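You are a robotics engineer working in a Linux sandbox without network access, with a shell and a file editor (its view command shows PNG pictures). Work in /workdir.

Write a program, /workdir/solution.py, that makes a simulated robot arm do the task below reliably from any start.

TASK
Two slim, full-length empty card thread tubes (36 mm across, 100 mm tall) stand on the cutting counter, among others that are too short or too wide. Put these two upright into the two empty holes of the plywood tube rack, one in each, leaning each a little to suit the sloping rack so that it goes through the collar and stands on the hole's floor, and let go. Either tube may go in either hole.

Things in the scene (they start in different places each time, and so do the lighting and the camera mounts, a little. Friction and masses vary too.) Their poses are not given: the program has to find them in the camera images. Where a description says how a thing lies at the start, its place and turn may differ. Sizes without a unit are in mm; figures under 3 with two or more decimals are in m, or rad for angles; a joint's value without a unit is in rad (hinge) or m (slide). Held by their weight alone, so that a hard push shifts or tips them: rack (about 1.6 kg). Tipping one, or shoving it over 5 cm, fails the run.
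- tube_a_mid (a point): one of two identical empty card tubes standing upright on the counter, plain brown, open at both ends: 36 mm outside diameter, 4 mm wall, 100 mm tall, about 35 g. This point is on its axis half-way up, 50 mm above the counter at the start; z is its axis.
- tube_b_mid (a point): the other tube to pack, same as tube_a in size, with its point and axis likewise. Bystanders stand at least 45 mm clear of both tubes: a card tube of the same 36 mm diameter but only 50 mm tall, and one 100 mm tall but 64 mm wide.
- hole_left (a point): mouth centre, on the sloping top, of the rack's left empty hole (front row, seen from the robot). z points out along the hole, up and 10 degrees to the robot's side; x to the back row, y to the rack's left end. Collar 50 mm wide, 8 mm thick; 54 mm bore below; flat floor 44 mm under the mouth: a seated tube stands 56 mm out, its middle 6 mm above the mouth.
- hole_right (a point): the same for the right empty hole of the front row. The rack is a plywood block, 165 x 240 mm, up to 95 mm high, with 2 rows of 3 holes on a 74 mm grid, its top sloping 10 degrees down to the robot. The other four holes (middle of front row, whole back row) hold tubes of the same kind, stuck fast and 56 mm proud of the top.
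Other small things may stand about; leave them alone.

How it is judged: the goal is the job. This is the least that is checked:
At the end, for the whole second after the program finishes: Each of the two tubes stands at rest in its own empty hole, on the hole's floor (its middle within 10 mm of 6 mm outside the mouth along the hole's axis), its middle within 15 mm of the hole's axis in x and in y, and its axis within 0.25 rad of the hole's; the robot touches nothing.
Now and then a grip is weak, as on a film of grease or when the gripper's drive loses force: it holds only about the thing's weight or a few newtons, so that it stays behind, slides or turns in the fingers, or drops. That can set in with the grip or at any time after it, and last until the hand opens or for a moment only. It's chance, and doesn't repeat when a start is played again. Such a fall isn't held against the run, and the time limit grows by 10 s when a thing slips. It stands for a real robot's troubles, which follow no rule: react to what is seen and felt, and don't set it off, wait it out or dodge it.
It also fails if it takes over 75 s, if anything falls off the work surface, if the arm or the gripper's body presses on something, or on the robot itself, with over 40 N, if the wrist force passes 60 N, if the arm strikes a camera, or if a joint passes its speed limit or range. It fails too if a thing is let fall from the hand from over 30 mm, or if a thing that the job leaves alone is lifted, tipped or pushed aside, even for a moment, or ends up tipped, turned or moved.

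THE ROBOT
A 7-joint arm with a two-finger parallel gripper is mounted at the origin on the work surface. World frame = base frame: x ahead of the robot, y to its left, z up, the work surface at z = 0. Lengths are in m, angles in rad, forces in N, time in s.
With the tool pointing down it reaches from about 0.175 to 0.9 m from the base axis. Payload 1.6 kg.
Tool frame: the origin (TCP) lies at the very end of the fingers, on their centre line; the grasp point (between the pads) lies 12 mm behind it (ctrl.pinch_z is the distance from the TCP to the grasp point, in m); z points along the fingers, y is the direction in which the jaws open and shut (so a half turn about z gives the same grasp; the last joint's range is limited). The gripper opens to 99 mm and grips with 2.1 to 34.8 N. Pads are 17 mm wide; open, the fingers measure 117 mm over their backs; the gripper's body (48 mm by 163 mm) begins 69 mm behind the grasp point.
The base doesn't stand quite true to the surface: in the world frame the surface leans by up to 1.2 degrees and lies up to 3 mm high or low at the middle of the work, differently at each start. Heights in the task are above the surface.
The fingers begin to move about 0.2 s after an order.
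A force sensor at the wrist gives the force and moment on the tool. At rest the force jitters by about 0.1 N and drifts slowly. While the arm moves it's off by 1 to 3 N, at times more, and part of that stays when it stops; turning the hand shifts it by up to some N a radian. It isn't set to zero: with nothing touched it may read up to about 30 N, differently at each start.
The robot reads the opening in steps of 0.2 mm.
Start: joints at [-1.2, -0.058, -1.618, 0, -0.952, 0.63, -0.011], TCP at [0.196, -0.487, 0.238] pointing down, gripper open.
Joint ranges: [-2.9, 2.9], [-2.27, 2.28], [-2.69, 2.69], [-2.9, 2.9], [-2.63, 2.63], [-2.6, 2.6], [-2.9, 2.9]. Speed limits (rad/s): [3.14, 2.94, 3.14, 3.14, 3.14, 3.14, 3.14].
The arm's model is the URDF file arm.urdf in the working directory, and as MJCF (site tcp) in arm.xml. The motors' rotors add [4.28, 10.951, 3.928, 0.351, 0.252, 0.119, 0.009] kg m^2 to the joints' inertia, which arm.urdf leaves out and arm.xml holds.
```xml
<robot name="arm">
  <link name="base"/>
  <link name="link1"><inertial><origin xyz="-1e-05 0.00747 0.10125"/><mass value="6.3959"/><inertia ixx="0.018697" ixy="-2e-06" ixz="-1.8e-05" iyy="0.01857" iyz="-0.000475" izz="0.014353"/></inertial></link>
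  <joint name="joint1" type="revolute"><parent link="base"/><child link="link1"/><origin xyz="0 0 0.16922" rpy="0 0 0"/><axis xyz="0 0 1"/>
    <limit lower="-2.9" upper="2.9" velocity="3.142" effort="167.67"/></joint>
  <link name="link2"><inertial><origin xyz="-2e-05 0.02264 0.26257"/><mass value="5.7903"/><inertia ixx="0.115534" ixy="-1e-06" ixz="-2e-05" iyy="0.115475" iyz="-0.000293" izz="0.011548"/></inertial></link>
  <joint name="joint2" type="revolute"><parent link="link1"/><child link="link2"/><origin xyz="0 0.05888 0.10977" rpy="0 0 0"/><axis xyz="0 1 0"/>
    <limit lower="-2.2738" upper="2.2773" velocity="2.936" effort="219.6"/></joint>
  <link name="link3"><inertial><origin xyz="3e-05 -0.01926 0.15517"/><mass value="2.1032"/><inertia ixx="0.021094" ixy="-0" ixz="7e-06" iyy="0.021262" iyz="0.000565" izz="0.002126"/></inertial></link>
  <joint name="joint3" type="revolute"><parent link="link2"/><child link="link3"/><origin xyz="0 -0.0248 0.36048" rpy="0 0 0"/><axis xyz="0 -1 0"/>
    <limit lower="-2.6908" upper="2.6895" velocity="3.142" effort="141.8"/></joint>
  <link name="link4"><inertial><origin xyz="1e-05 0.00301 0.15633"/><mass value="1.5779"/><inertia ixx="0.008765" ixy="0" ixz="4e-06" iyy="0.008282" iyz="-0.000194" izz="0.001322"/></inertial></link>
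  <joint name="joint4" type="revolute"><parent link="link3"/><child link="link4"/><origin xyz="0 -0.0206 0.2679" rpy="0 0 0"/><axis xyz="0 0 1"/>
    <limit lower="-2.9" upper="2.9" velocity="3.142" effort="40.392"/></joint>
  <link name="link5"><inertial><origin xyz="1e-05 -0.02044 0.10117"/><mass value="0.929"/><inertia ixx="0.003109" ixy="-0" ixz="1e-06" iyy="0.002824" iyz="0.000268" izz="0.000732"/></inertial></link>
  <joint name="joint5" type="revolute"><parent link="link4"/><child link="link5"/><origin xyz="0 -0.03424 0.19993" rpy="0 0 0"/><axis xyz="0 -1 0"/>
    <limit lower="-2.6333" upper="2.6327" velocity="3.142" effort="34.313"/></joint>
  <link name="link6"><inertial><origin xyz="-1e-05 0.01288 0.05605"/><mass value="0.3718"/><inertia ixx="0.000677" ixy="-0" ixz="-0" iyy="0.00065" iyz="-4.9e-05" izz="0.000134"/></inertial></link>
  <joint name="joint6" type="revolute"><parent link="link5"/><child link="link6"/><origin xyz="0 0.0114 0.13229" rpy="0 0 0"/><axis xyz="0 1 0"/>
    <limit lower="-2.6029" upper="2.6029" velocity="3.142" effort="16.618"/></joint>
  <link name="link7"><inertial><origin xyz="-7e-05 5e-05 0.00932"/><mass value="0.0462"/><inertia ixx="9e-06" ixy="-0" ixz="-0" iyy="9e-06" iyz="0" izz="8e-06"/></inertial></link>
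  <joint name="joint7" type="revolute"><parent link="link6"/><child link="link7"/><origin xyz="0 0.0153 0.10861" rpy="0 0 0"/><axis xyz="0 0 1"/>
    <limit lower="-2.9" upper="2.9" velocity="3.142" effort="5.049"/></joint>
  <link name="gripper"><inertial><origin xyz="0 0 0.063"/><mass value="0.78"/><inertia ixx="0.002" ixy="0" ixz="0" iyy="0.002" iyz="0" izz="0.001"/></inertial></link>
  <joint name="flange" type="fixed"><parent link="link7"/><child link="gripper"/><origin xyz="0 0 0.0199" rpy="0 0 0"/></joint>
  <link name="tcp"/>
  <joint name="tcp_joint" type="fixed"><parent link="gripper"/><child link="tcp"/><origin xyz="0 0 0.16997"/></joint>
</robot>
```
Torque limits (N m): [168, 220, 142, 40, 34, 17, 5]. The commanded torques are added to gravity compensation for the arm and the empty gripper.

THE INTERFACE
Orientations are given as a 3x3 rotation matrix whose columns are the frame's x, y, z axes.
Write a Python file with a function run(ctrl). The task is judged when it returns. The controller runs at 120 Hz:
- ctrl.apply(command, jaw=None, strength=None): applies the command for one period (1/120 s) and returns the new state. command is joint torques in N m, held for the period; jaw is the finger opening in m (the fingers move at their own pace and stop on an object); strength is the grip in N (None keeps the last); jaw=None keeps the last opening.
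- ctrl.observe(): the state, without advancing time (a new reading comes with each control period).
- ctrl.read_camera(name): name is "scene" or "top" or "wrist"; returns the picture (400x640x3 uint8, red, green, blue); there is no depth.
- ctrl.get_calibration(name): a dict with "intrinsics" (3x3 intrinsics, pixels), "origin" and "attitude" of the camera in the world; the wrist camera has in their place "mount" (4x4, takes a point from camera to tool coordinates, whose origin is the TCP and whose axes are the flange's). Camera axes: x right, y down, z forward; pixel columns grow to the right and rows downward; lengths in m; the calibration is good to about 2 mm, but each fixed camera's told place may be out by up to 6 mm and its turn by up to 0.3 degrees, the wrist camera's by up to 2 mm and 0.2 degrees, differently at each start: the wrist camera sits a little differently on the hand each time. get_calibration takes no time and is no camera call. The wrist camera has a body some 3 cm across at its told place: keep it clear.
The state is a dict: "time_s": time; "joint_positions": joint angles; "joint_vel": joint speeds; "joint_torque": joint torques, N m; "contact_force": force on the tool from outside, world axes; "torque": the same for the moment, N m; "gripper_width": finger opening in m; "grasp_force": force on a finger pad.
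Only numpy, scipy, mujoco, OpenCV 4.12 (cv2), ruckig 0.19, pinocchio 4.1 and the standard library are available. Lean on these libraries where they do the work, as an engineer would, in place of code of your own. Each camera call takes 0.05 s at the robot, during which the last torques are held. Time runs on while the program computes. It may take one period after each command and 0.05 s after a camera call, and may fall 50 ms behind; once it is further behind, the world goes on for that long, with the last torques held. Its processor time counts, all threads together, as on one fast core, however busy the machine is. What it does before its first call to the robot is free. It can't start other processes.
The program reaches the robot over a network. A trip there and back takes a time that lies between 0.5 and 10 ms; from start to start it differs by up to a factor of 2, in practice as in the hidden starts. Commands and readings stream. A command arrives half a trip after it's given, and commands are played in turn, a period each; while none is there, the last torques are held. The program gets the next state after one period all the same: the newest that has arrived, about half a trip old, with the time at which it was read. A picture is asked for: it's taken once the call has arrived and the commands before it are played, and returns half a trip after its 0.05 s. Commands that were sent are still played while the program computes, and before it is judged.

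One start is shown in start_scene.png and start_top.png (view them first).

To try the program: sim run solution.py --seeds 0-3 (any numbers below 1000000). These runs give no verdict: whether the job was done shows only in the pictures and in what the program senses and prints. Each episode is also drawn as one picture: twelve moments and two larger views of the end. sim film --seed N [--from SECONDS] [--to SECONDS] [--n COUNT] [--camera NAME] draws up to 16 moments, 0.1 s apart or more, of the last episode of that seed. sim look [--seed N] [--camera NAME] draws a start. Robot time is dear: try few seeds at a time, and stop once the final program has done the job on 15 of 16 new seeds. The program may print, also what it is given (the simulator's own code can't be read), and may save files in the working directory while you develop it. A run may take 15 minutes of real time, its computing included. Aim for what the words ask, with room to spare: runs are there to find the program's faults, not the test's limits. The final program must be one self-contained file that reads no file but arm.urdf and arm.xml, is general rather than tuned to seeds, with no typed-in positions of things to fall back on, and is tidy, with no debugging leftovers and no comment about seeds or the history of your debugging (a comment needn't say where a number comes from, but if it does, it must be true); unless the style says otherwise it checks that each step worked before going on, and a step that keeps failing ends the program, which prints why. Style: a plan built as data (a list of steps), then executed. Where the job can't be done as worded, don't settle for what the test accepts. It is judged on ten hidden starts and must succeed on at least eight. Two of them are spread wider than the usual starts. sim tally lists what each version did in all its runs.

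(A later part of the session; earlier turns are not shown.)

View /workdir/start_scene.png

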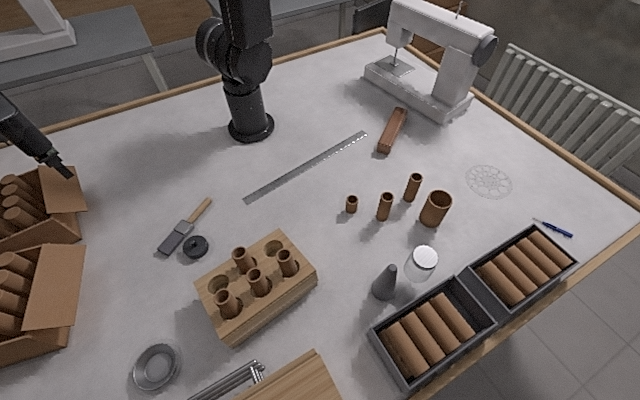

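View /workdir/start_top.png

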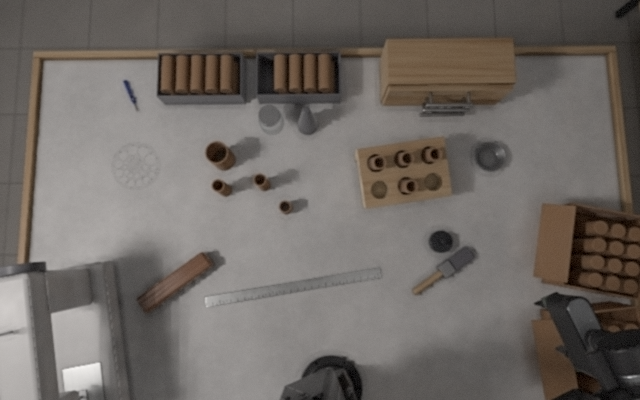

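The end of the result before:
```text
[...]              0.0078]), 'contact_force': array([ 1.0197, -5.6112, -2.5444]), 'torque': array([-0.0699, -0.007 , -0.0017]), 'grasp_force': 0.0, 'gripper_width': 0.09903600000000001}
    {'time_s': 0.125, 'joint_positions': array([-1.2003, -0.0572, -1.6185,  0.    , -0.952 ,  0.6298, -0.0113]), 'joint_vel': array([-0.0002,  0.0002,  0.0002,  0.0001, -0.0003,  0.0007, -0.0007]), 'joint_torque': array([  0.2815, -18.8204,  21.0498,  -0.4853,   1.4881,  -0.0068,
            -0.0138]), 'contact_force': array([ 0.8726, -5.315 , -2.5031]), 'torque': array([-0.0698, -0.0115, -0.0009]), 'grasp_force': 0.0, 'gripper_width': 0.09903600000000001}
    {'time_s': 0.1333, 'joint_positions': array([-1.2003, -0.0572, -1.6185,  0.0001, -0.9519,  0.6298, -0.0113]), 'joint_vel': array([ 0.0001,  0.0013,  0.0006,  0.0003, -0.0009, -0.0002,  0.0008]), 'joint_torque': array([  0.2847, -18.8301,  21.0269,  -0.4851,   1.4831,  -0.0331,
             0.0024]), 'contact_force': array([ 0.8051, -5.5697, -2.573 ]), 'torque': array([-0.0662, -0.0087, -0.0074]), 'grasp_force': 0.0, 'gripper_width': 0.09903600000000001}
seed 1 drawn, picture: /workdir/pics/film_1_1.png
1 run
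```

```bash
cd /workdir; cat > motion.py <<'E'
import cv2
import mujoco
import numpy as np
from scipy.interpolate import CubicSpline
from scipy.spatial.transform import Rotation

DT = 1 / 120
UP = np.array([0.0, 0.0, 1.0])


class StepFailed(Exception):
    """A step did not have the effect it should; the message says why."""


def unit(v):
    return v / np.linalg.norm(v, axis=-1, keepdims=True)


def turn(rotvec):
    return cv2.Rodrigues(np.asarray(rotvec, float))[0]


def turn_between(a, b):
    return Rotation.from_matrix(b @ a.T).as_rotvec()


def hand_down(yaw):
    return turn(yaw * UP) @ np.diag([-1.0, 1.0, -1.0])


class Arm:
    POSTURE = np.array([0.0, 0.0, -1.55, 0.0, -0.95, 0.63, 0.0])
    POSTURE_WEIGHT = np.array([0.0, 0.3, 0.3, 1.0, 1.0, 1.0, 0.0])
    OMEGA = 20.0

    def __init__(self, ctrl):
        self.model = mujoco.MjModel.from_xml_path("arm.xml")
        self.model.opt.gravity[:] = 0
        self.data = mujoco.MjData(self.model)
        self.limits = self.model.jnt_range[:, 1] - 0.12
        self.ctrl = ctrl
        self.state = ctrl.observe()
        self.goal = self.state["joint_positions"].copy()
        self.bias = np.zeros(7)
        self.jaw = None
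        self.strength = None
        self.log = []

    def fk(self, q):
        self.data.qpos[:] = q
        mujoco.mj_kinematics(self.model, self.data)
        return self.data.site_xpos[0].copy(), self.data.site_xmat[0].reshape(3, 3).copy()

    def pose(self):
        return self.fk(self.state["joint_positions"])

    def ik(self, p, R, q):
        q = q.copy()
        J = np.zeros((6, 7))
        for i in range(30):
            p_now, R_now = self.fk(q)
            error = np.r_[p - p_now, turn_between(R_now, R)]
            if i > 0 and np.abs(error).max() < 2e-5:
                return q
            mujoco.mj_comPos(self.model, self.data)
            mujoco.mj_jacSite(self.model, self.data, J[:3], J[3:], 0)
            inverse = J.T @ np.linalg.inv(J @ J.T + 1e-5 * np.eye(6))
            step = inverse @ error
            if i == 0:
                pull = self.POSTURE_WEIGHT * (self.POSTURE - q) * min(0.5, 3 * np.linalg.norm(step[:6]))
                step += pull - inverse @ (J @ pull)
            q += step / max(1.0, np.abs(step).max() / 0.3)
        raise StepFailed("out of reach")

    def tick(self, v=np.zeros(7), a=np.zeros(7)):
        q, dq = self.state["joint_positions"], self.state["joint_vel"]
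        self.data.qpos[:], self.data.qvel[:] = q, v
        mujoco.mj_forward(self.model, self.data)
        w = self.OMEGA
        e = self.goal - q
        def inertia(x):
            out = np.zeros(7); mujoco.mj_mulM(self.model, self.data, out, x); return out
        spring = inertia(w * w * e)
        self.bias += 4.0 * DT * spring
        torque = spring + inertia(a + 1.6 * w * (v - dq)) + self.data.qfrc_bias + self.bias
        self.log.append(np.r_[self.state["time_s"], self.goal, q, v, dq, torque, inertia(a) + self.data.qfrc_bias, self.state["contact_force"]])
        self.state = self.ctrl.apply(torque, jaw=self.jaw, strength=self.strength)

    def wait(self, seconds):
        for _ in range(round(seconds / DT)):
            self.tick()

    def move(self, p, R, speed=0.4):
        p0, R0 = self.fk(self.goal)
        swing = turn_between(R0, R)
        length, angle = np.linalg.norm(p - p0), np.linalg.norm(swing)
        s = np.linspace(0, 1, 4 + int(length / 0.04 + angle / 0.2))
        knots = [self.goal]
        for u in s[1:]:
            knots.append(self.ik(p0 + u * (p - p0), turn(u * swing) @ R0, knots[-1]))
        path = CubicSpline(s, knots)
        T = max(0.3, 1.875 * length / speed, 1.875 * np.abs(path(s, 1)).max() / 1.8, np.sqrt(5.8 * length / 2.0))
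        n = int(T / DT) + 1
        T = n * DT
        for t in np.arange(1, n + 1) / n:
            u, du, ddu = t**3 * (10 - 15 * t + 6 * t * t), 30 * (t * (1 - t))**2 / T, 60 * t * (1 - t) * (1 - 2 * t) / T**2
            self.goal = path(u)
            self.tick(path(u, 1) * du, path(u, 2) * du * du + path(u, 1) * ddu)
E
cat motion.py > p1.py; cat >> p1.py <<'E'
import pickle
def run(ctrl):
    a=Arm(ctrl); D={n:(ctrl.read_camera(n),ctrl.get_calibration(n)) for n in("top","scene")}
    D['cal']=ctrl.get_calibration('wrist'); D['w']=[]
    a.state=ctrl.observe()
    for p in [(0.47,-0.12,0.27),(0.47,0.1,0.27),(0.47,0.25,0.27),(0.47,0.2,0.18),(0.45,-0.1,0.19)]:
        a.move(np.array(p),hand_down(0),0.6); a.wait(0.4)
        D['w'].append((ctrl.read_camera('wrist'),a.pose()))
        print(a.state['time_s'],(a.pose()[0]-p).round(4),a.goal.round(2))
    D['log']=np.array(a.log)
    k=int(abs(D['top'][1]['origin'][0])*1e6); print(k)
    pickle.dump(D,open(f'data/a_{k}.pkl','wb'))
E
sim run p1.py --seeds 1; ls data
```

```text
seed 1: ran (8.07 s)
  peaks (forces smoothed over 0.04 s; joint_speed as a share of its limit): {'wrist_N': 1.64, 'joint_speed': 0.42}
  printed:
    1.95 [ 0.      0.0001 -0.    ] [-0.26 -0.18 -1.66 -0.   -0.99  0.67 -0.26]
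    3.2 [ 0.0005  0.0003 -0.    ] [ 0.2  -0.19 -1.67 -0.   -1.    0.66  0.2 ]
    4.3167 [-0.      0.0002  0.    ] [ 0.48 -0.05 -1.55 -0.   -0.96  0.68  0.48]
    5.3167 [ 0.  0. -0.] [ 0.39 -0.07 -1.74 -0.   -0.92  0.55  0.39]
    6.7167 [-0.0001 -0.0001 -0.    ] [-0.23 -0.21 -1.85  0.   -0.95  0.56 -0.23]
    385706
seed 1 drawn, picture: /workdir/pics/film_2_1.png
1 run
a_385706.pkl
```

```bash
cd /workdir; cat > v.py <<'E'
import pickle,cv2,numpy as np
D=pickle.load(open('data/a_385706.pkl','rb'))
I=[w[0] for w in D['w']]+[D['scene'][0]]
cv2.imwrite('m.png',np.vstack([np.hstack(I[i:i+2]) for i in range(0,6,2)])[...,::-1])
L=D['log']
try:
    import matplotlib; matplotlib.use('Agg'); import matplotlib.pyplot as P
    f,A=P.subplots(7,3,figsize=(16,12))
    for j in range(7):
        A[j,0].plot(L[:,0],L[:,1+j]-L[:,8+j]); A[j,1].plot(L[:,0],L[:,29+j]-L[:,36+j]); A[j,2].plot(L[:,22+j],L[:,29+j]-L[:,36+j],'.')
    P.savefig('g.png')
except Exception as e: print(e)
E
python3 v.py
```

View /workdir/m.png

```text
No module named 'matplotlib'
```

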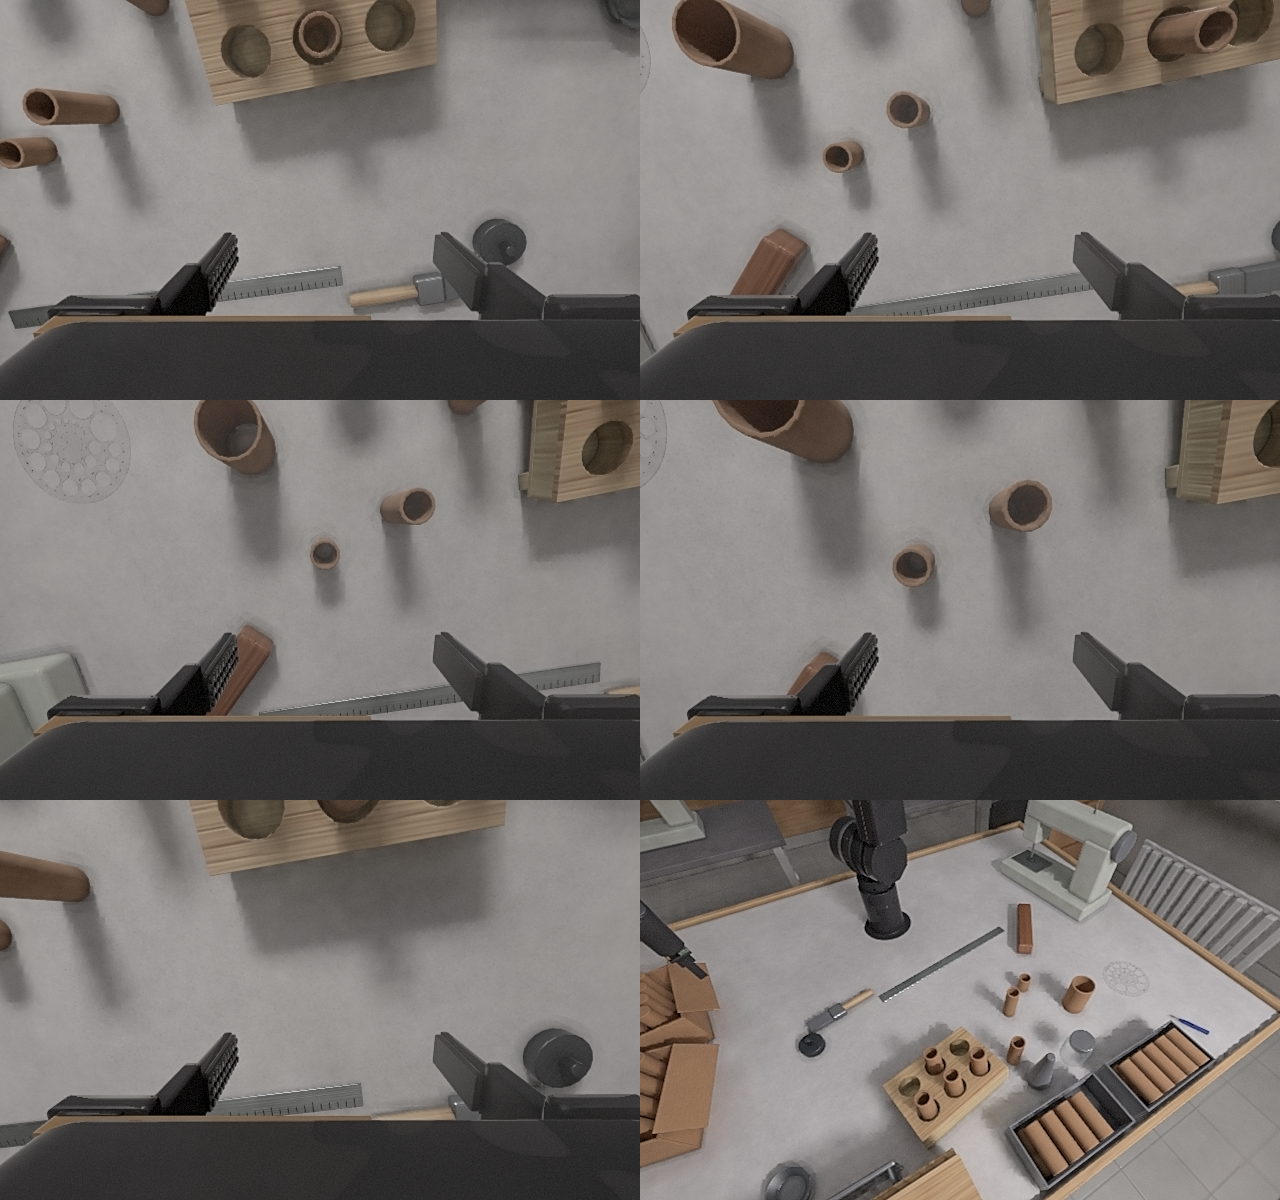

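```bash
cd /workdir; cat > v.py <<'E'
import pickle,cv2,numpy as np
np.set_printoptions(precision=4,suppress=True,linewidth=150)
D=pickle.load(open('data/a_385706.pkl','rb'))
L=D['log']
for j in range(7):
    v=L[:,22+j]; r=L[:,29+j]-L[:,36+j]; m=np.abs(v)>0.02
    c=np.linalg.lstsq(np.c_[np.sign(v),v,v*0+1][m],r[m],rcond=None)[0] if m.sum()>5 else None
    print(j,np.abs(L[:,1+j]-L[:,8+j]).max(),c)
im=np.full((7*110,1600,3),255,np.uint8)
for j in range(7):
    for k,y in enumerate([L[:,1+j]-L[:,8+j],L[:,29+j]-L[:,36+j]]):
        s=np.abs(y).max()
        cv2.polylines(im,[np.c_[k*800+np.arange(len(y))*790/len(y),j*110+55-y/s*50].astype(np.int32)],False,(0,0,0))
        cv2.putText(im,f'{s:.4f}',(k*800,j*110+15),0,.5,(0,0,255))
cv2.imwrite('g.png',im)
I=[D['top'][0],D['scene'][0],D['w'][1][0],cv2.imread('pics/look_6.png')[...,::-1],cv2.imread('pics/look_4.png')[...,::-1]]
R=[]
for i in I:
    h=cv2.cvtColor(cv2.GaussianBlur(i,(0,0),.7).astype(np.float32)/255,cv2.COLOR_RGB2HSV)
    R.append(np.hstack([cv2.applyColorMap(np.clip(h[...,1]*400,0,255).astype(np.uint8),cv2.COLORMAP_JET),cv2.applyColorMap(np.clip(h[...,0]*5,0,255).astype(np.uint8),cv2.COLORMAP_JET)*(h[...,1:2]>.2)]))
cv2.imwrite('m.png',np.vstack(R))
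E
python3 v.py
```

View /workdir/m.png

View /workdir/g.png

```text
0 0.0014638895088872617 [2.2843 0.6394 0.0327]
1 0.0006067731481891048 [ 1.9603 -1.5922 -0.1209]
2 0.001450653929363721 [ 1.661  -0.5734 -0.0459]
3 0.00016347811053548002 None
4 0.004381041633354066 [ 0.4102 -0.3749 -0.0057]
5 0.00704173149654308 [ 0.222   0.1044 -0.0058]
6 0.033615332966273184 [0.0602 0.16   0.0008]
```

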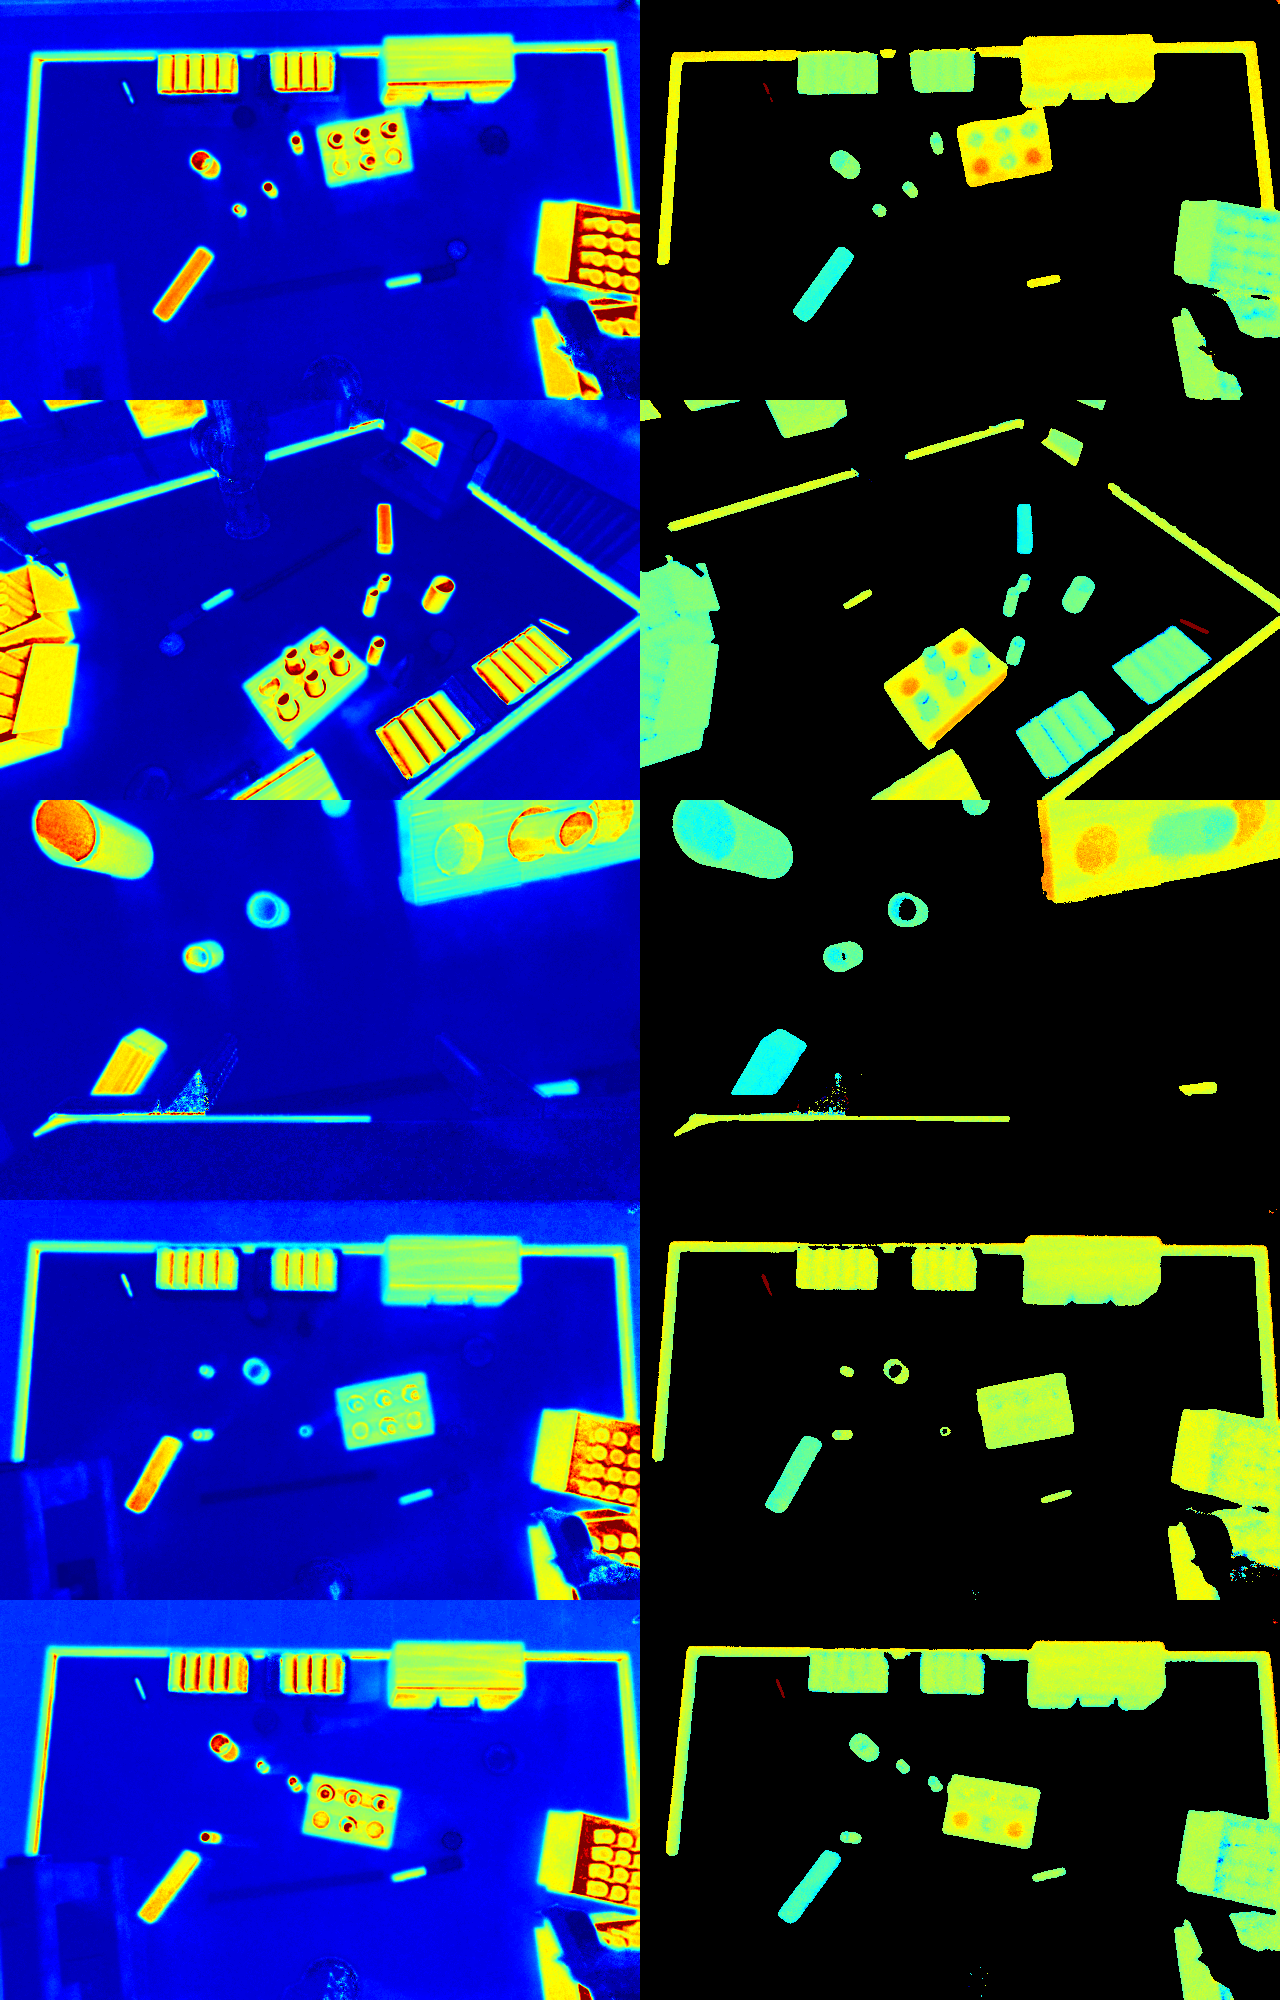

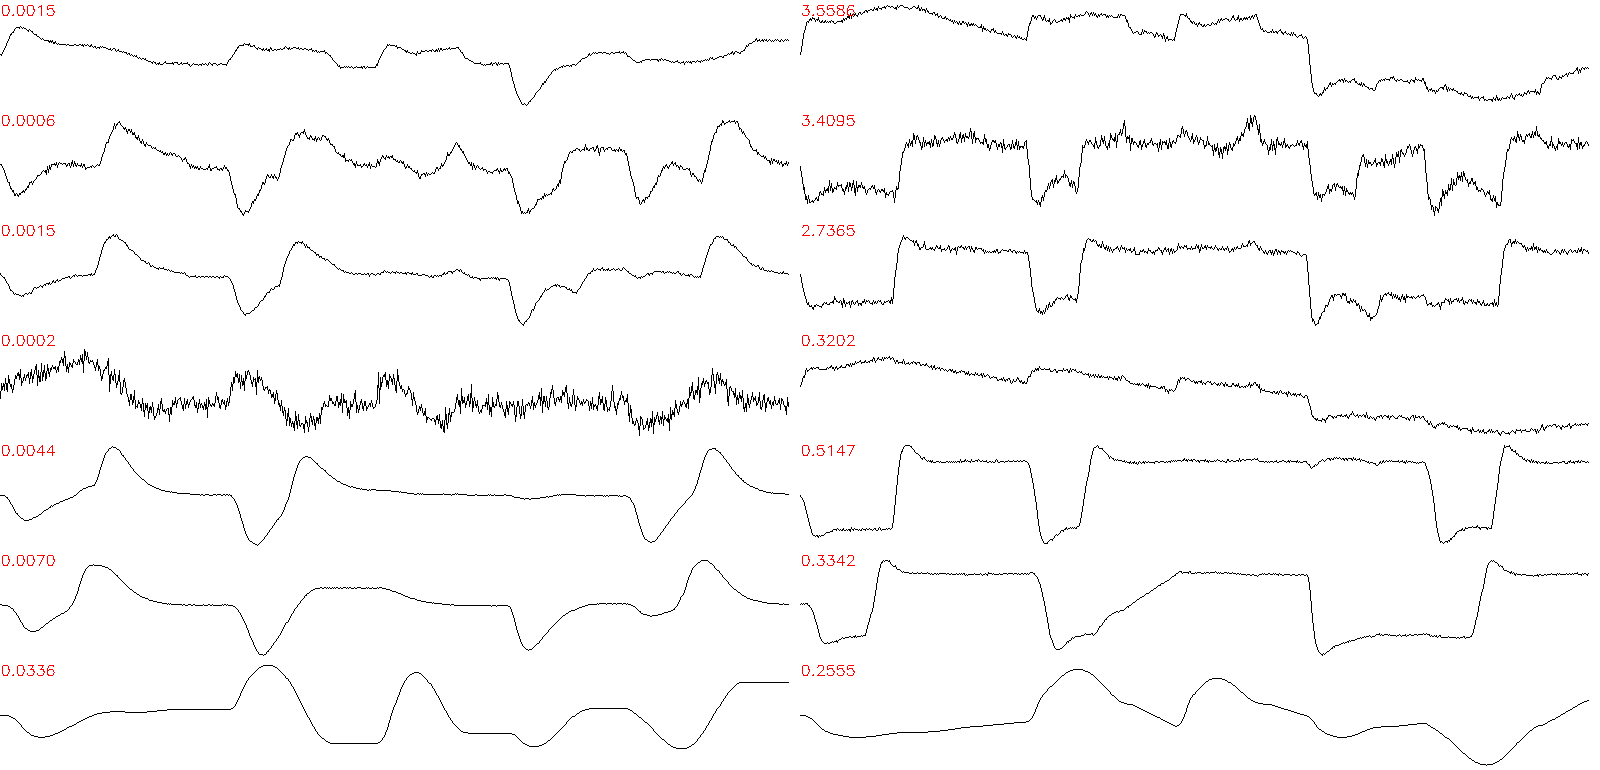

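```bash
cd /workdir; mkdir -p src; cat > src/0_head.py <<'E'
"""Stand the two slim, full-length card tubes in the two empty holes of the sloping rack.

The fixed cameras tell roughly where things are, and the wrist camera measures them by
fitting their known outlines to the edges in its pictures. The job is the list of steps
from make_plan(); every step checks its result and names the step to go back to.
Units are m, rad, N and s.
"""
from dataclasses import dataclass
from itertools import product
from typing import Callable

import cv2
import mujoco
import numpy as np
from scipy import ndimage
from scipy.interpolate import CubicSpline
from scipy.spatial import cKDTree
from scipy.spatial.transform import Rotation

DT = 1 / 120
UP = np.array([0.0, 0.0, 1.0])

TUBE_RADIUS, TUBE_BORE, TUBE_LENGTH = 0.018, 0.014, 0.100
TUBE_KINDS = {"wanted": (TUBE_RADIUS, TUBE_LENGTH), "short": (0.018, 0.050), "wide": (0.032, 0.100)}

# The rack's frame lies in the middle of its top: x to the back row, y to the left, z out of the holes.
RACK_HALF = np.array([0.0825, 0.120])
RACK_SLOPE = np.radians(10)
RACK_MID_HEIGHT = 0.095 - RACK_HALF[0] * np.sin(RACK_SLOPE)
PITCH, COLLAR_RADIUS, HOLE_DEPTH = 0.074, 0.025, 0.044
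PROUD = TUBE_LENGTH - HOLE_DEPTH
HOLES = {"left": np.array([-PITCH / 2, PITCH, 0]), "right": np.array([-PITCH / 2, -PITCH, 0])}
STUCK_TUBES = PITCH * np.array([[-0.5, 0, 0], [0.5, -1, 0], [0.5, 0, 0], [0.5, 1, 0]])

# The part of the counter that is searched: what lies ahead of the arm and within its reach.
SEARCH_X, SEARCH_Y = (0.10, 0.86), (-0.60, 0.66)


class StepFailed(Exception):
    """A step did not have the effect it should; the message says why."""


# ---------------------------------------------------------------- geometry

def unit(v):
    return v / (np.linalg.norm(v, axis=-1, keepdims=True) + 1e-12)


def turn(rotvec):
    return cv2.Rodrigues(np.asarray(rotvec, float))[0]


def turn_between(a, b):
    """Rotation vector, in world axes, that takes attitude a to attitude b."""
    return Rotation.from_matrix(b @ a.T).as_rotvec()


def align(a, b):
    """The smallest rotation that takes direction a to direction b."""
    normal = np.cross(a, b)
    return turn(unit(normal) * np.arctan2(np.linalg.norm(normal), a @ b))


def hand_down(yaw):
    """Tool pointing down; at yaw 0 the wrist camera is on the side away from the robot."""
    return turn(yaw * UP) @ np.diag([-1.0, 1.0, -1.0])


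def bearing(p):
    return np.arctan2(p[1], p[0])


def lattice(*axes):
    return np.stack(np.meshgrid(*axes, indexing="ij"), axis=-1)


def counter_grid(cell, height):
    return lattice(np.arange(*SEARCH_X, cell), np.arange(*SEARCH_Y, cell), [height])[:, :, 0]


def circle(centre, axis, radius, count=32):
    angles = np.arange(count) * 2 * np.pi / count
    return centre + radius * np.c_[np.cos(angles), np.sin(angles)] @ align(UP, axis)[:, :2].T


@dataclass
class Tube:
    """A tube by its middle and its axis, which points to the end that is to be on top."""
    mid: np.ndarray
    axis: np.ndarray
    radius: float = TUBE_RADIUS
    length: float = TUBE_LENGTH

    @property
    def top(self):
        return self.mid + self.axis * self.length / 2

    @property
    def foot(self):
        return self.mid - self.axis * self.length / 2

    def rings(self, rings=2, count=32):
        ring = circle(0.0, self.axis, self.radius, count)
        return (np.linspace(self.foot, self.top, rings)[:, None] + ring).reshape(-1, 3)

    def bore(self):
        return circle(self.top, self.axis, TUBE_BORE)

    def moved(self, p, R):
        return Tube(p + R @ self.mid, R @ self.axis, self.radius, self.length)


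class Rack:
    """The rack at a pose (x, y, z, yaw, lean about x, lean about y)."""

    def __init__(self, pose):
        self.pose = np.asarray(pose, float)
        self.centre, self.yaw = self.pose[:3], self.pose[3]
        self.R = turn([*self.pose[4:], 0]) @ turn(self.yaw * UP) @ turn([0, -RACK_SLOPE, 0])
        self.axis = self.R[:, 2]

    def at(self, local):
        return self.centre + local @ self.R.T

    def covers(self, points, margin=0.0):
        local = (points - self.centre) @ turn(self.yaw * UP)
        return np.all(np.abs(local[..., :2]) < RACK_HALF + margin, axis=-1)

    def seated(self, place):
        return Tube(self.at(place + UP * (PROUD - TUBE_LENGTH / 2)), self.axis)

    def surface(self):
        """Points all over the block and the tubes that are stuck in it."""
        top = self.at(lattice(*(np.linspace(-h, h, 25) for h in RACK_HALF), [0]).reshape(-1, 3))
        layers = [top * [1, 1, share] for share in np.linspace(0, 1, 10)]
        return np.vstack(layers + [self.seated(place).rings(12, 12) for place in STUCK_TUBES])


E
cat > src/1_vision.py <<'E'
# ---------------------------------------------------------------- vision
# A shape is a pair (vertices, cue): its outline in a picture is the convex hull of the
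# vertices, and the cue tells what kind of edge to expect there.

def dark_inside(inner, outer):
    return outer[..., 0] - inner[..., 0]


def brown_inside(inner, outer):
    return 2.5 * (inner[..., 1] - outer[..., 1]) + 0.5 * np.abs(outer[..., 0] - inner[..., 0])


class View:
    """One picture, as log brightness and brownness, with the pose of its camera."""

    def __init__(self, rgb, intrinsics, origin, attitude):
        self.K, self.origin, self.attitude = intrinsics, origin, attitude
        red, green, blue = cv2.split(cv2.GaussianBlur(rgb.astype(np.float32), (0, 0), 0.8))
        warmth = (red - blue) / (red + blue + 16)
        counter_warmth = np.clip(np.percentile(warmth[::4, ::4], 35), -0.05, 0.06)
        self.channels = cv2.merge([np.log((red + green + blue) / 3 + 10), warmth - np.float32(counter_warmth)])

    def project(self, points):
        local = (points - self.origin) @ self.attitude
        return local[..., :2] / np.maximum(local[..., 2:], 0.01) * np.diag(self.K)[:2] + self.K[:2, 2]

    def hide(self, vertices):
        """Blank out the part of the picture that a convex body covers."""
        hull = cv2.convexHull(self.project(vertices).round().astype(np.int32))
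        cv2.fillConvexPoly(self.channels, hull, (np.nan, np.nan))

    def brown(self):
        """1 on card and wood and 0 on the counter, with the bores of slim tubes filled in."""
        share = np.clip((np.nan_to_num(self.channels[..., 1]) - 0.05) / 0.08, 0, 1)
        filled = ndimage.binary_fill_holes(share > 0.4) & (share <= 0.4)
        return np.where(filled, cv2.morphologyEx(share, cv2.MORPH_CLOSE, np.ones((21, 21))), share)


def sample(image, pixels):
    """Interpolate an image at an array of pixels; NaN outside it."""
    flat = pixels.reshape(-1, 2).astype(np.float32)
    rows = np.resize(flat, (len(flat) // 1024 + 1, 1024, 2))
    values = cv2.remap(image, rows, None, cv2.INTER_LINEAR, borderValue=(np.nan,) * 4)
    return values.reshape(-1, *image.shape[2:])[:len(flat)].reshape(pixels.shape[:-1] + image.shape[2:])


def outline_contrast(view, image, vertices, cue, gap):
    """Mean contrast across the outlines of a batch of shapes, taken gap pixels to either side."""
    pixels = view.project(vertices).astype(np.float32)
    directions = circle(0.0, UP, 1.0, 16)[:, :2].astype(np.float32)
    corners = np.take_along_axis(pixels, (pixels @ directions.T).argmax(1)[..., None], axis=1)
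    sides = np.roll(corners, -1, axis=1) - corners
    outward = gap * unit(sides[..., ::-1] * [1, -1])
    points = np.stack([corners + share * sides for share in (1 / 6, 1 / 2, 5 / 6)])
    contrast = np.nan_to_num(cue(sample(image, points - outward), sample(image, points + outward)))
    lengths = np.linalg.norm(sides, axis=-1)
    return (contrast.mean(0) * lengths).sum(-1) / (lengths.sum(-1) + 1e-9)


def best_guess(views, model, guesses, gap=3.0):
    """Of many parameter sets for a model, the one whose outlines show best."""
    score = 0
    for view, shapes in product(views, zip(*map(model, guesses))):
        cue = shapes[0][1]
        score += outline_contrast(view, view.channels, np.array([vertices for vertices, _ in shapes]),
                                  lambda inner, outer: np.tanh(cue(inner, outer) / 0.3), gap)
    return guesses[int(np.argmax(score))]


def match_edges(view, vertices, cue, reach, count=48):
    """Search across a shape's outline for its edge.

    Returns, for each point with an edge, its weights over the vertices, the outline's
    normal and the edge's pixel; and then the number of points that could be seen at all.
    """
    pixels = view.project(vertices)
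    hull = cv2.convexHull(pixels.astype(np.float32), returnPoints=False)[:, 0]
    following = np.roll(hull, -1)
    sides = pixels[following] - pixels[hull]
    run_length = np.r_[0, np.cumsum(np.linalg.norm(sides, axis=1))]
    along = np.interp((np.arange(count) + 0.5) / count * run_length[-1], run_length, np.arange(len(run_length)))
    side, share = along.astype(int), along[:, None] % 1
    identity = np.eye(len(vertices))
    mix = (1 - share) * identity[hull[side]] + share * identity[following[side]]
    points, normals = mix @ pixels, unit(sides[side, ::-1] * [1, -1])

    offsets = np.arange(-reach - 1, reach + 1.1, 0.25)
    profile = sample(view.channels, points[:, None] + offsets[:, None] * normals[:, None])
    strength, offsets = cue(profile[:, :-8], profile[:, 8:]), offsets[4:-4]
    seen = np.isfinite(strength).all(1)
    strength = np.nan_to_num(strength) * (1 - 0.3 * (offsets / reach) ** 2)
    shift = offsets[strength.argmax(1)]
    found = seen & (strength.max(1) > 0.04) & (np.abs(shift) < reach)
    return mix[found], normals[found], (points + shift[:, None] * normals)[found], seen.sum()


def fit(views, model, start, spread, expected=None):
    """Fit model(parameters) -> shapes to the edges in the views.

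    The parameters are drawn towards the expected ones, by which they may differ by about
    spread. Returns them and, per shape, the share of its visible outline that lies on an edge.
    """
    x, spread = np.array(start, float), np.asarray(spread, float)
    expected = x.copy() if expected is None else np.asarray(expected, float)
    for reach in (6, 5, 4, 3, 3, 3):
        shapes = model(x)
        nudged = [model(x + 1e-3 * step) for step in np.diag(spread)]
        rows, errors = [np.eye(len(x))], [(expected - x) / spread]
        hits, seen = np.zeros(len(shapes)), np.zeros(len(shapes))
        for view, (i, (vertices, cue)) in product(views, enumerate(shapes)):
            mix, normals, edges, visible = match_edges(view, vertices, cue, reach)
            variants = view.project(np.array([vertices] + [other[i][0] for other in nudged]))
            misses = ((edges - mix @ variants) * normals).sum(-1)
            weight = 0.7 / np.sqrt(1 + (misses[0] / (reach / 4)) ** 4)
            rows.append(((misses[0] - misses[1:]) * weight / 1e-3).T)
            errors.append(misses[0] * weight)
            hits[i] += np.sum(np.abs(misses[0]) < 1.5)
            seen[i] += visible
        x += spread * np.linalg.lstsq(np.vstack(rows), np.concatenate(errors), rcond=None)[0]
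    return x, hits / np.maximum(seen, 12)


def spot_rack(view):
    """Find the rack from above: a brown rectangle with six dark spots."""
    cell = 0.004
    grid = counter_grid(cell, RACK_MID_HEIGHT)
    pixels = view.project(grid)
    brown = np.nan_to_num(sample(view.brown(), pixels))
    light = sample(view.channels, pixels)[..., 0]
    light = np.nan_to_num(light, nan=np.nanmedian(light))
    patch = lattice(*[np.arange(-42, 43) * cell] * 2)
    places = np.vstack([STUCK_TUBES, *HOLES.values()])[:, :2]

    def contrast(image, plus, minus):
        return np.maximum(cv2.filter2D(image, -1, plus / plus.sum() - minus / minus.sum()), 0)

    best_score, best_pose = 0.0, None
    for yaw in np.radians(np.arange(-80, 81, 4)):
        local = patch @ turn(yaw * UP)[:2, :2]
        beyond = (np.abs(local) - RACK_HALF).max(-1)
        spots = np.linalg.norm(local[:, :, None] - places, axis=-1).min(-1) < COLLAR_RADIUS
        score = (contrast(brown, beyond < 0, (beyond > 0) & (beyond < 0.02))
                 * contrast(light, (beyond < 0) & ~spots, spots))
        if score.max() > best_score:
            best_score, best_pose = score.max(), [*grid.reshape(-1, 3)[score.argmax()], yaw, 0, 0]
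    if best_score < 0.08:
        raise StepFailed("the rack is not to be seen")
    return Rack(best_pose)


def spot_standing_tubes(views, rack):
    """Find upright tubes in the fixed views. Returns (tube, kind, likeness to a wanted tube)."""
    cell = 0.003
    grid = counter_grid(cell, 0.0)
    browns = [view.brown() for view in views]
    possible = ~rack.covers(grid, 0.005)
    for view, brown in zip(views, browns):
        possible &= ndimage.maximum_filter(sample(brown, view.project(grid + 0.03 * UP)) > 0.5, 3)
    scores = np.zeros((len(TUBE_KINDS), len(views)) + possible.shape)
    for (k, (radius, length)), v in product(enumerate(TUBE_KINDS.values()), range(len(views))):
        vertices = grid[possible][:, None] + Tube(UP * length / 2, UP, radius, length).rings(count=12)
        scores[k, v][possible] = outline_contrast(views[v], browns[v], vertices, np.subtract, 2.0)
    # The cameras disagree by some millimetres, so each may choose its best place nearby.
    scores = ndimage.maximum_filter(scores, (1, 1, 5, 5)).mean(1) * 0.9 + scores.mean(1) * 0.1
    tubes = []
    while scores.max() > 0.35 and len(tubes) < 10:
        k, i, j = np.unravel_index(scores.argmax(), scores.shape)
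        kind, (radius, length) = list(TUBE_KINDS.items())[k]
        near = np.linalg.norm(grid - grid[i, j], axis=-1) < radius + 0.018
        tubes.append((Tube(grid[i, j] + UP * length / 2, UP, radius, length), kind, scores[0][near].max()))
        scores[:, near] = 0
    return tubes


def rack_shapes(pose):
    rack = Rack(pose)
    return ([(circle(rack.at(place), rack.axis, COLLAR_RADIUS), dark_inside) for place in HOLES.values()]
            + [(rack.seated(place).bore(), dark_inside) for place in STUCK_TUBES])


def tube_shapes(tube):
    return [(tube.rings(), brown_inside), (tube.bore(), dark_inside)]


E
cat > lib.py <<'E'
import pickle,glob,time
exec(open('src/0_head.py').read()+open('src/1_vision.py').read())
np.set_printoptions(precision=4,suppress=True,linewidth=170)
def draw(im,v,shapes,k=2,col=(0,255,0)):
    for s in shapes:
        p=(v.project(s[0])+.5)*k-.5
        cv2.polylines(im,[cv2.convexHull((p*16).astype(np.int32))],True,col,1,cv2.LINE_AA,4)
def big(i,k=2): return cv2.resize(np.ascontiguousarray(i[...,::-1]),None,fx=k,fy=k,interpolation=cv2.INTER_CUBIC)
E
cat > v.py <<'E'
from lib import *
D=pickle.load(open('data/a_385706.pkl','rb'))
V=[View(D[n][0],D[n][1]['intrinsics'],D[n][1]['origin'],D[n][1]['attitude']) for n in('top','scene')]
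M=D['cal']['mount']
W=[View(i,D['cal']['intrinsics'],p+R@M[:3,3],R@M[:3,:3]) for i,(p,R) in D['w']]
t=time.time();r=spot_rack(V[0]);print(r.pose,time.time()-t)
t=time.time();T=spot_standing_tubes(V,r);print(time.time()-t)
for x in T:print(x)
g=r.pose+lattice(*[np.arange(-.012,.013,.004)]*2,[0],[-.04,0,.04],[0],[0]).reshape(-1,6)
t=time.time();g=best_guess(W[:1],rack_shapes,g);print(g,time.time()-t)
x,q=fit(W[:2],rack_shapes,g,[.02,.02,.008,.1,.01,.01]);print(x,q,time.time()-t)
S=rack_shapes(x)+[(Rack(x).at(lattice([-.0825,.0825],[-.12,.12],[0]).reshape(-1,3)),0)]
for tb,k,s in T:
  if k=='wanted' and tb.mid[0]<.6:
    m=lambda p:tube_shapes(Tube(p,UP))
    for ws in ([W[0]],[W[1]],[W[2]],[W[3]],W[:4]):
        g=best_guess(ws,m,tb.mid+lattice(*[np.arange(-.012,.013,.003)]*2,[0]).reshape(-1,3))
        p,q=fit(ws,m,g,[.02,.02,.01]);print(p,q)
    S+=m(p)
  else: S+=[(tb.rings(),0)]
O=[]
for i,v in [(D['top'][0],V[0]),(D['scene'][0],V[1]),(D['w'][0][0],W[0]),(D['w'][1][0],W[1])]:
    im=big(i);draw(im,v,S);O.append(im)
cv2.imwrite('m.png',np.vstack([np.hstack([O[0][100:600,300:940],O[1][250:750,450:1090]]),O[2][:420],O[3][:420]]))
E
python3 v.py
```

View /workdir/m.png

```text
[ 0.64   -0.096   0.0807  0.1396  0.      0.    ] 0.24266862869262695
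0.24203157424926758
(Tube(mid=array([0.613, 0.342, 0.05 ]), axis=array([0., 0., 1.]), radius=0.032, length=0.1), 'wide', np.float64(0.48692389726638796))
(Tube(mid=array([0.664, 0.087, 0.05 ]), axis=array([0., 0., 1.]), radius=0.018, length=0.1), 'wanted', np.float64(0.9271550506353379))
(Tube(mid=array([0.538, 0.165, 0.05 ]), axis=array([0., 0., 1.]), radius=0.018, length=0.1), 'wanted', np.float64(0.9232899069786072))
(Tube(mid=array([0.484, 0.255, 0.025]), axis=array([0., 0., 1.]), radius=0.018, length=0.05), 'short', np.float64(0.5237451761960984))
(Tube(mid=array([0.364, 0.36 , 0.025]), axis=array([0., 0., 1.]), radius=0.018, length=0.05), 'short', np.float64(0.4747811764478684))
(Tube(mid=array([0.208, 0.453, 0.025]), axis=array([0., 0., 1.]), radius=0.018, length=0.05), 'short', np.float64(0.3932079866528511))
(Tube(mid=array([0.841, 0.   , 0.025]), axis=array([0., 0., 1.]), radius=0.018, length=0.05), 'short', np.float64(0.42677364945411683))
(Tube(mid=array([0.838, 0.474, 0.025]), axis=array([0., 0., 1.]), radius=0.018, length=0.05), 'short', np.float64(0.2741671558469534))
(Tube(mid=array([0.844, 0.141, 0.025]), axis=array([0., 0., 1.]), radius=0.018, length=0.05), 'short', np.float64(0.3179878577589989))
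(Tube(mid=array([0.274, 0.411, 0.05 ]), axis=array([0., 0., 1.]), radius=0.018, length=0.1), 'wanted', np.float64(0.4270747676491738))
[ 0.644  -0.1     0.0807  0.1796  0.      0.    ] 0.04588055610656738
[ 0.6445 -0.1017  0.0754  0.1791 -0.0018  0.0134] [1.     0.8406 0.9167 0.     0.     0.    ] 0.07529783248901367
[0.5401 0.1678 0.0419] [0.8542 0.8333]
[0.5402 0.1635 0.0428] [0.9583 1.    ]
[0.5401 0.1613 0.0426] [1.     0.8125]
[0.5403 0.1621 0.0442] [0.9583 0.8125]
[0.5401 0.1628 0.0474] [0.9167 0.8542]
[0.262 0.399 0.05 ] [0. 0.]
[0.2844 0.421  0.0492] [0.2708 0.2083]
[0.2856 0.3988 0.0459] [0.3333 0.2083]
[0.2855 0.401  0.0504] [0.1053 0.    ]
[0.288  0.4218 0.052 ] [0.2463 0.1008]
```

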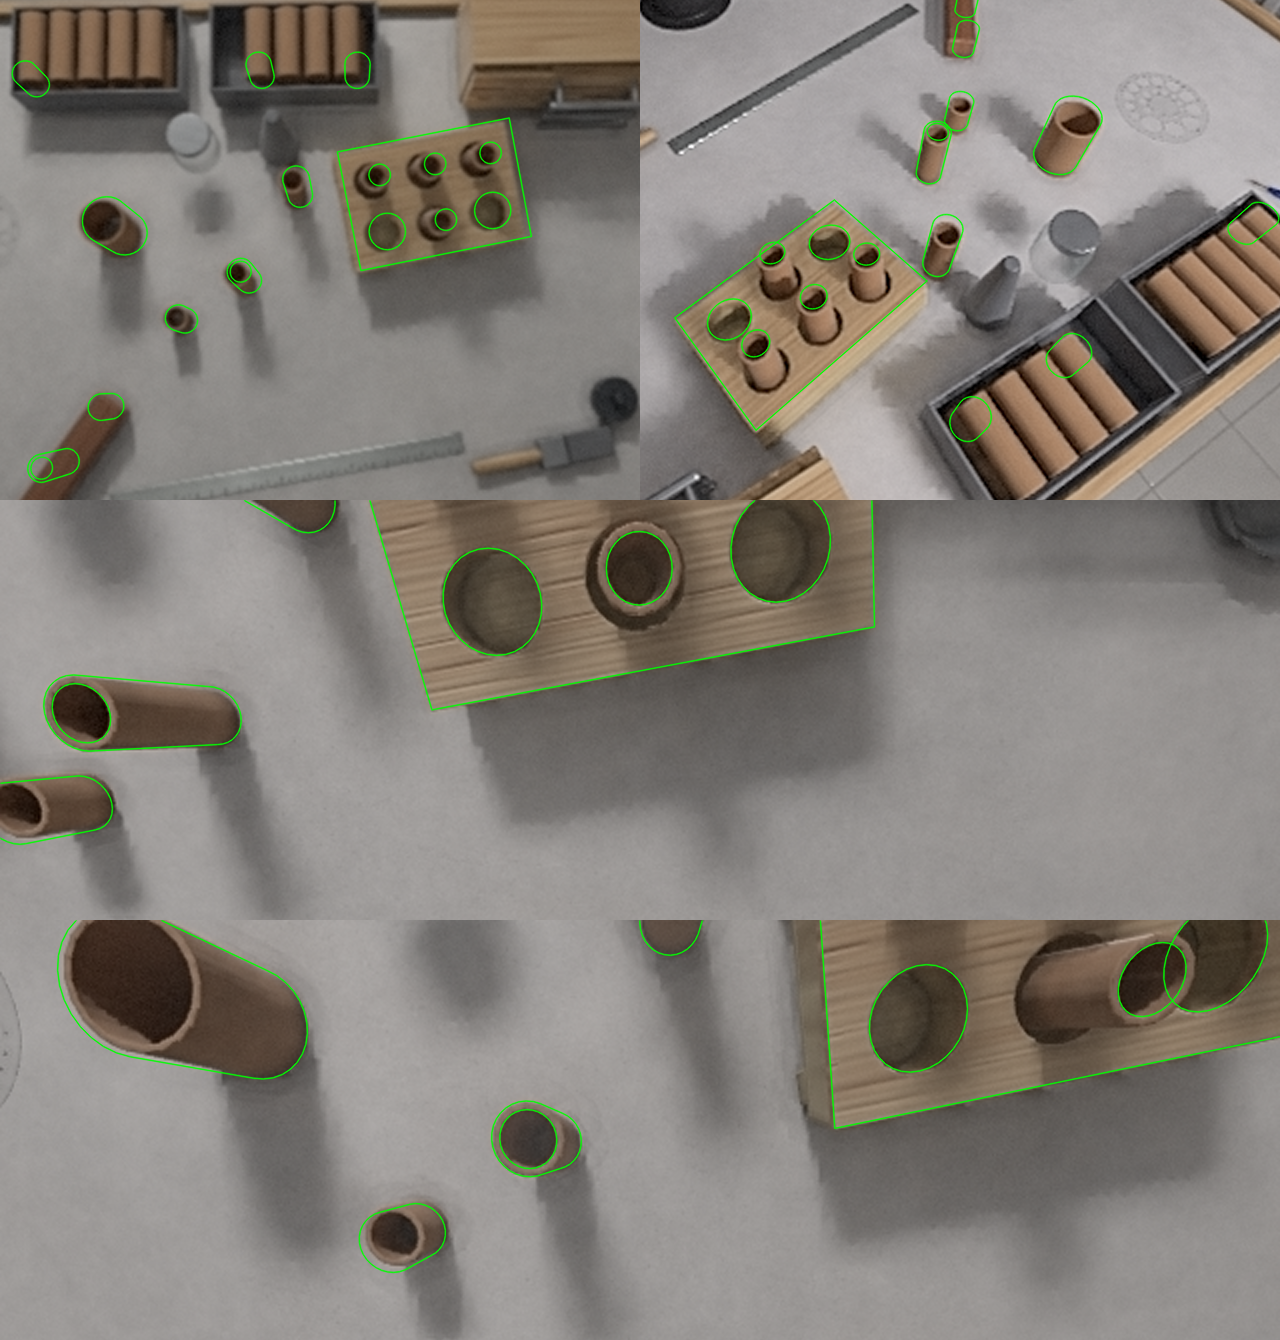

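```bash
cd /workdir; cat >> src/1_vision.py <<'E'
def clutter(views):
    """Points that fill whatever stands on the counter, carved from the views.

    A column grows from the counter as long as no view shows bare counter behind it.
    """
    grid = counter_grid(0.006, 0.0)
    marked = []
    for view in views:
        light = view.channels[..., 0]
        slope = np.hypot(cv2.Sobel(light, -1, 1, 0), cv2.Sobel(light, -1, 0, 1)) / 8
        busy = ((slope > 0.03) | (view.brown() > 0.5)).astype(np.float32)
        marked.append(cv2.morphologyEx(busy, cv2.MORPH_CLOSE, cv2.getStructuringElement(cv2.MORPH_ELLIPSE, (15, 15))))
    columns, points = grid.reshape(-1, 3), []
    for _ in range(16):
        columns = columns + 0.01 * UP
        for view, mark in zip(views, marked):
            columns = columns[sample(mark, view.project(columns)) > 0.5]
        points.append(columns)
    return np.vstack(points), marked


E
cat > v.py <<'E'
from lib import *
D=pickle.load(open('data/a_385706.pkl','rb'))
V=[View(D[n][0],D[n][1]['intrinsics'],D[n][1]['origin'],D[n][1]['attitude']) for n in('top','scene')]
P,m=clutter(V)
H=np.zeros((130,214))
for p in P: H[129-int(round((p[0]-.1)/.006)),213-int(round((p[1]+.6)/.006))]=p[2]
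H=cv2.resize(cv2.applyColorMap((H/.16*255).astype(np.uint8),2),(1280,780),interpolation=0)
cv2.imwrite('m.png',np.vstack([np.hstack([D[n][0][...,::-1]*(.4+.9*k[...,None]) for n,k in zip(('top','scene'),m)]),H]))
E
python3 v.py
```

View /workdir/m.png

```text
[ WARN:0@0.657] global loadsave.cpp:1063 imwrite_ Unsupported depth image for selected encoder is fallbacked to CV_8U.
```

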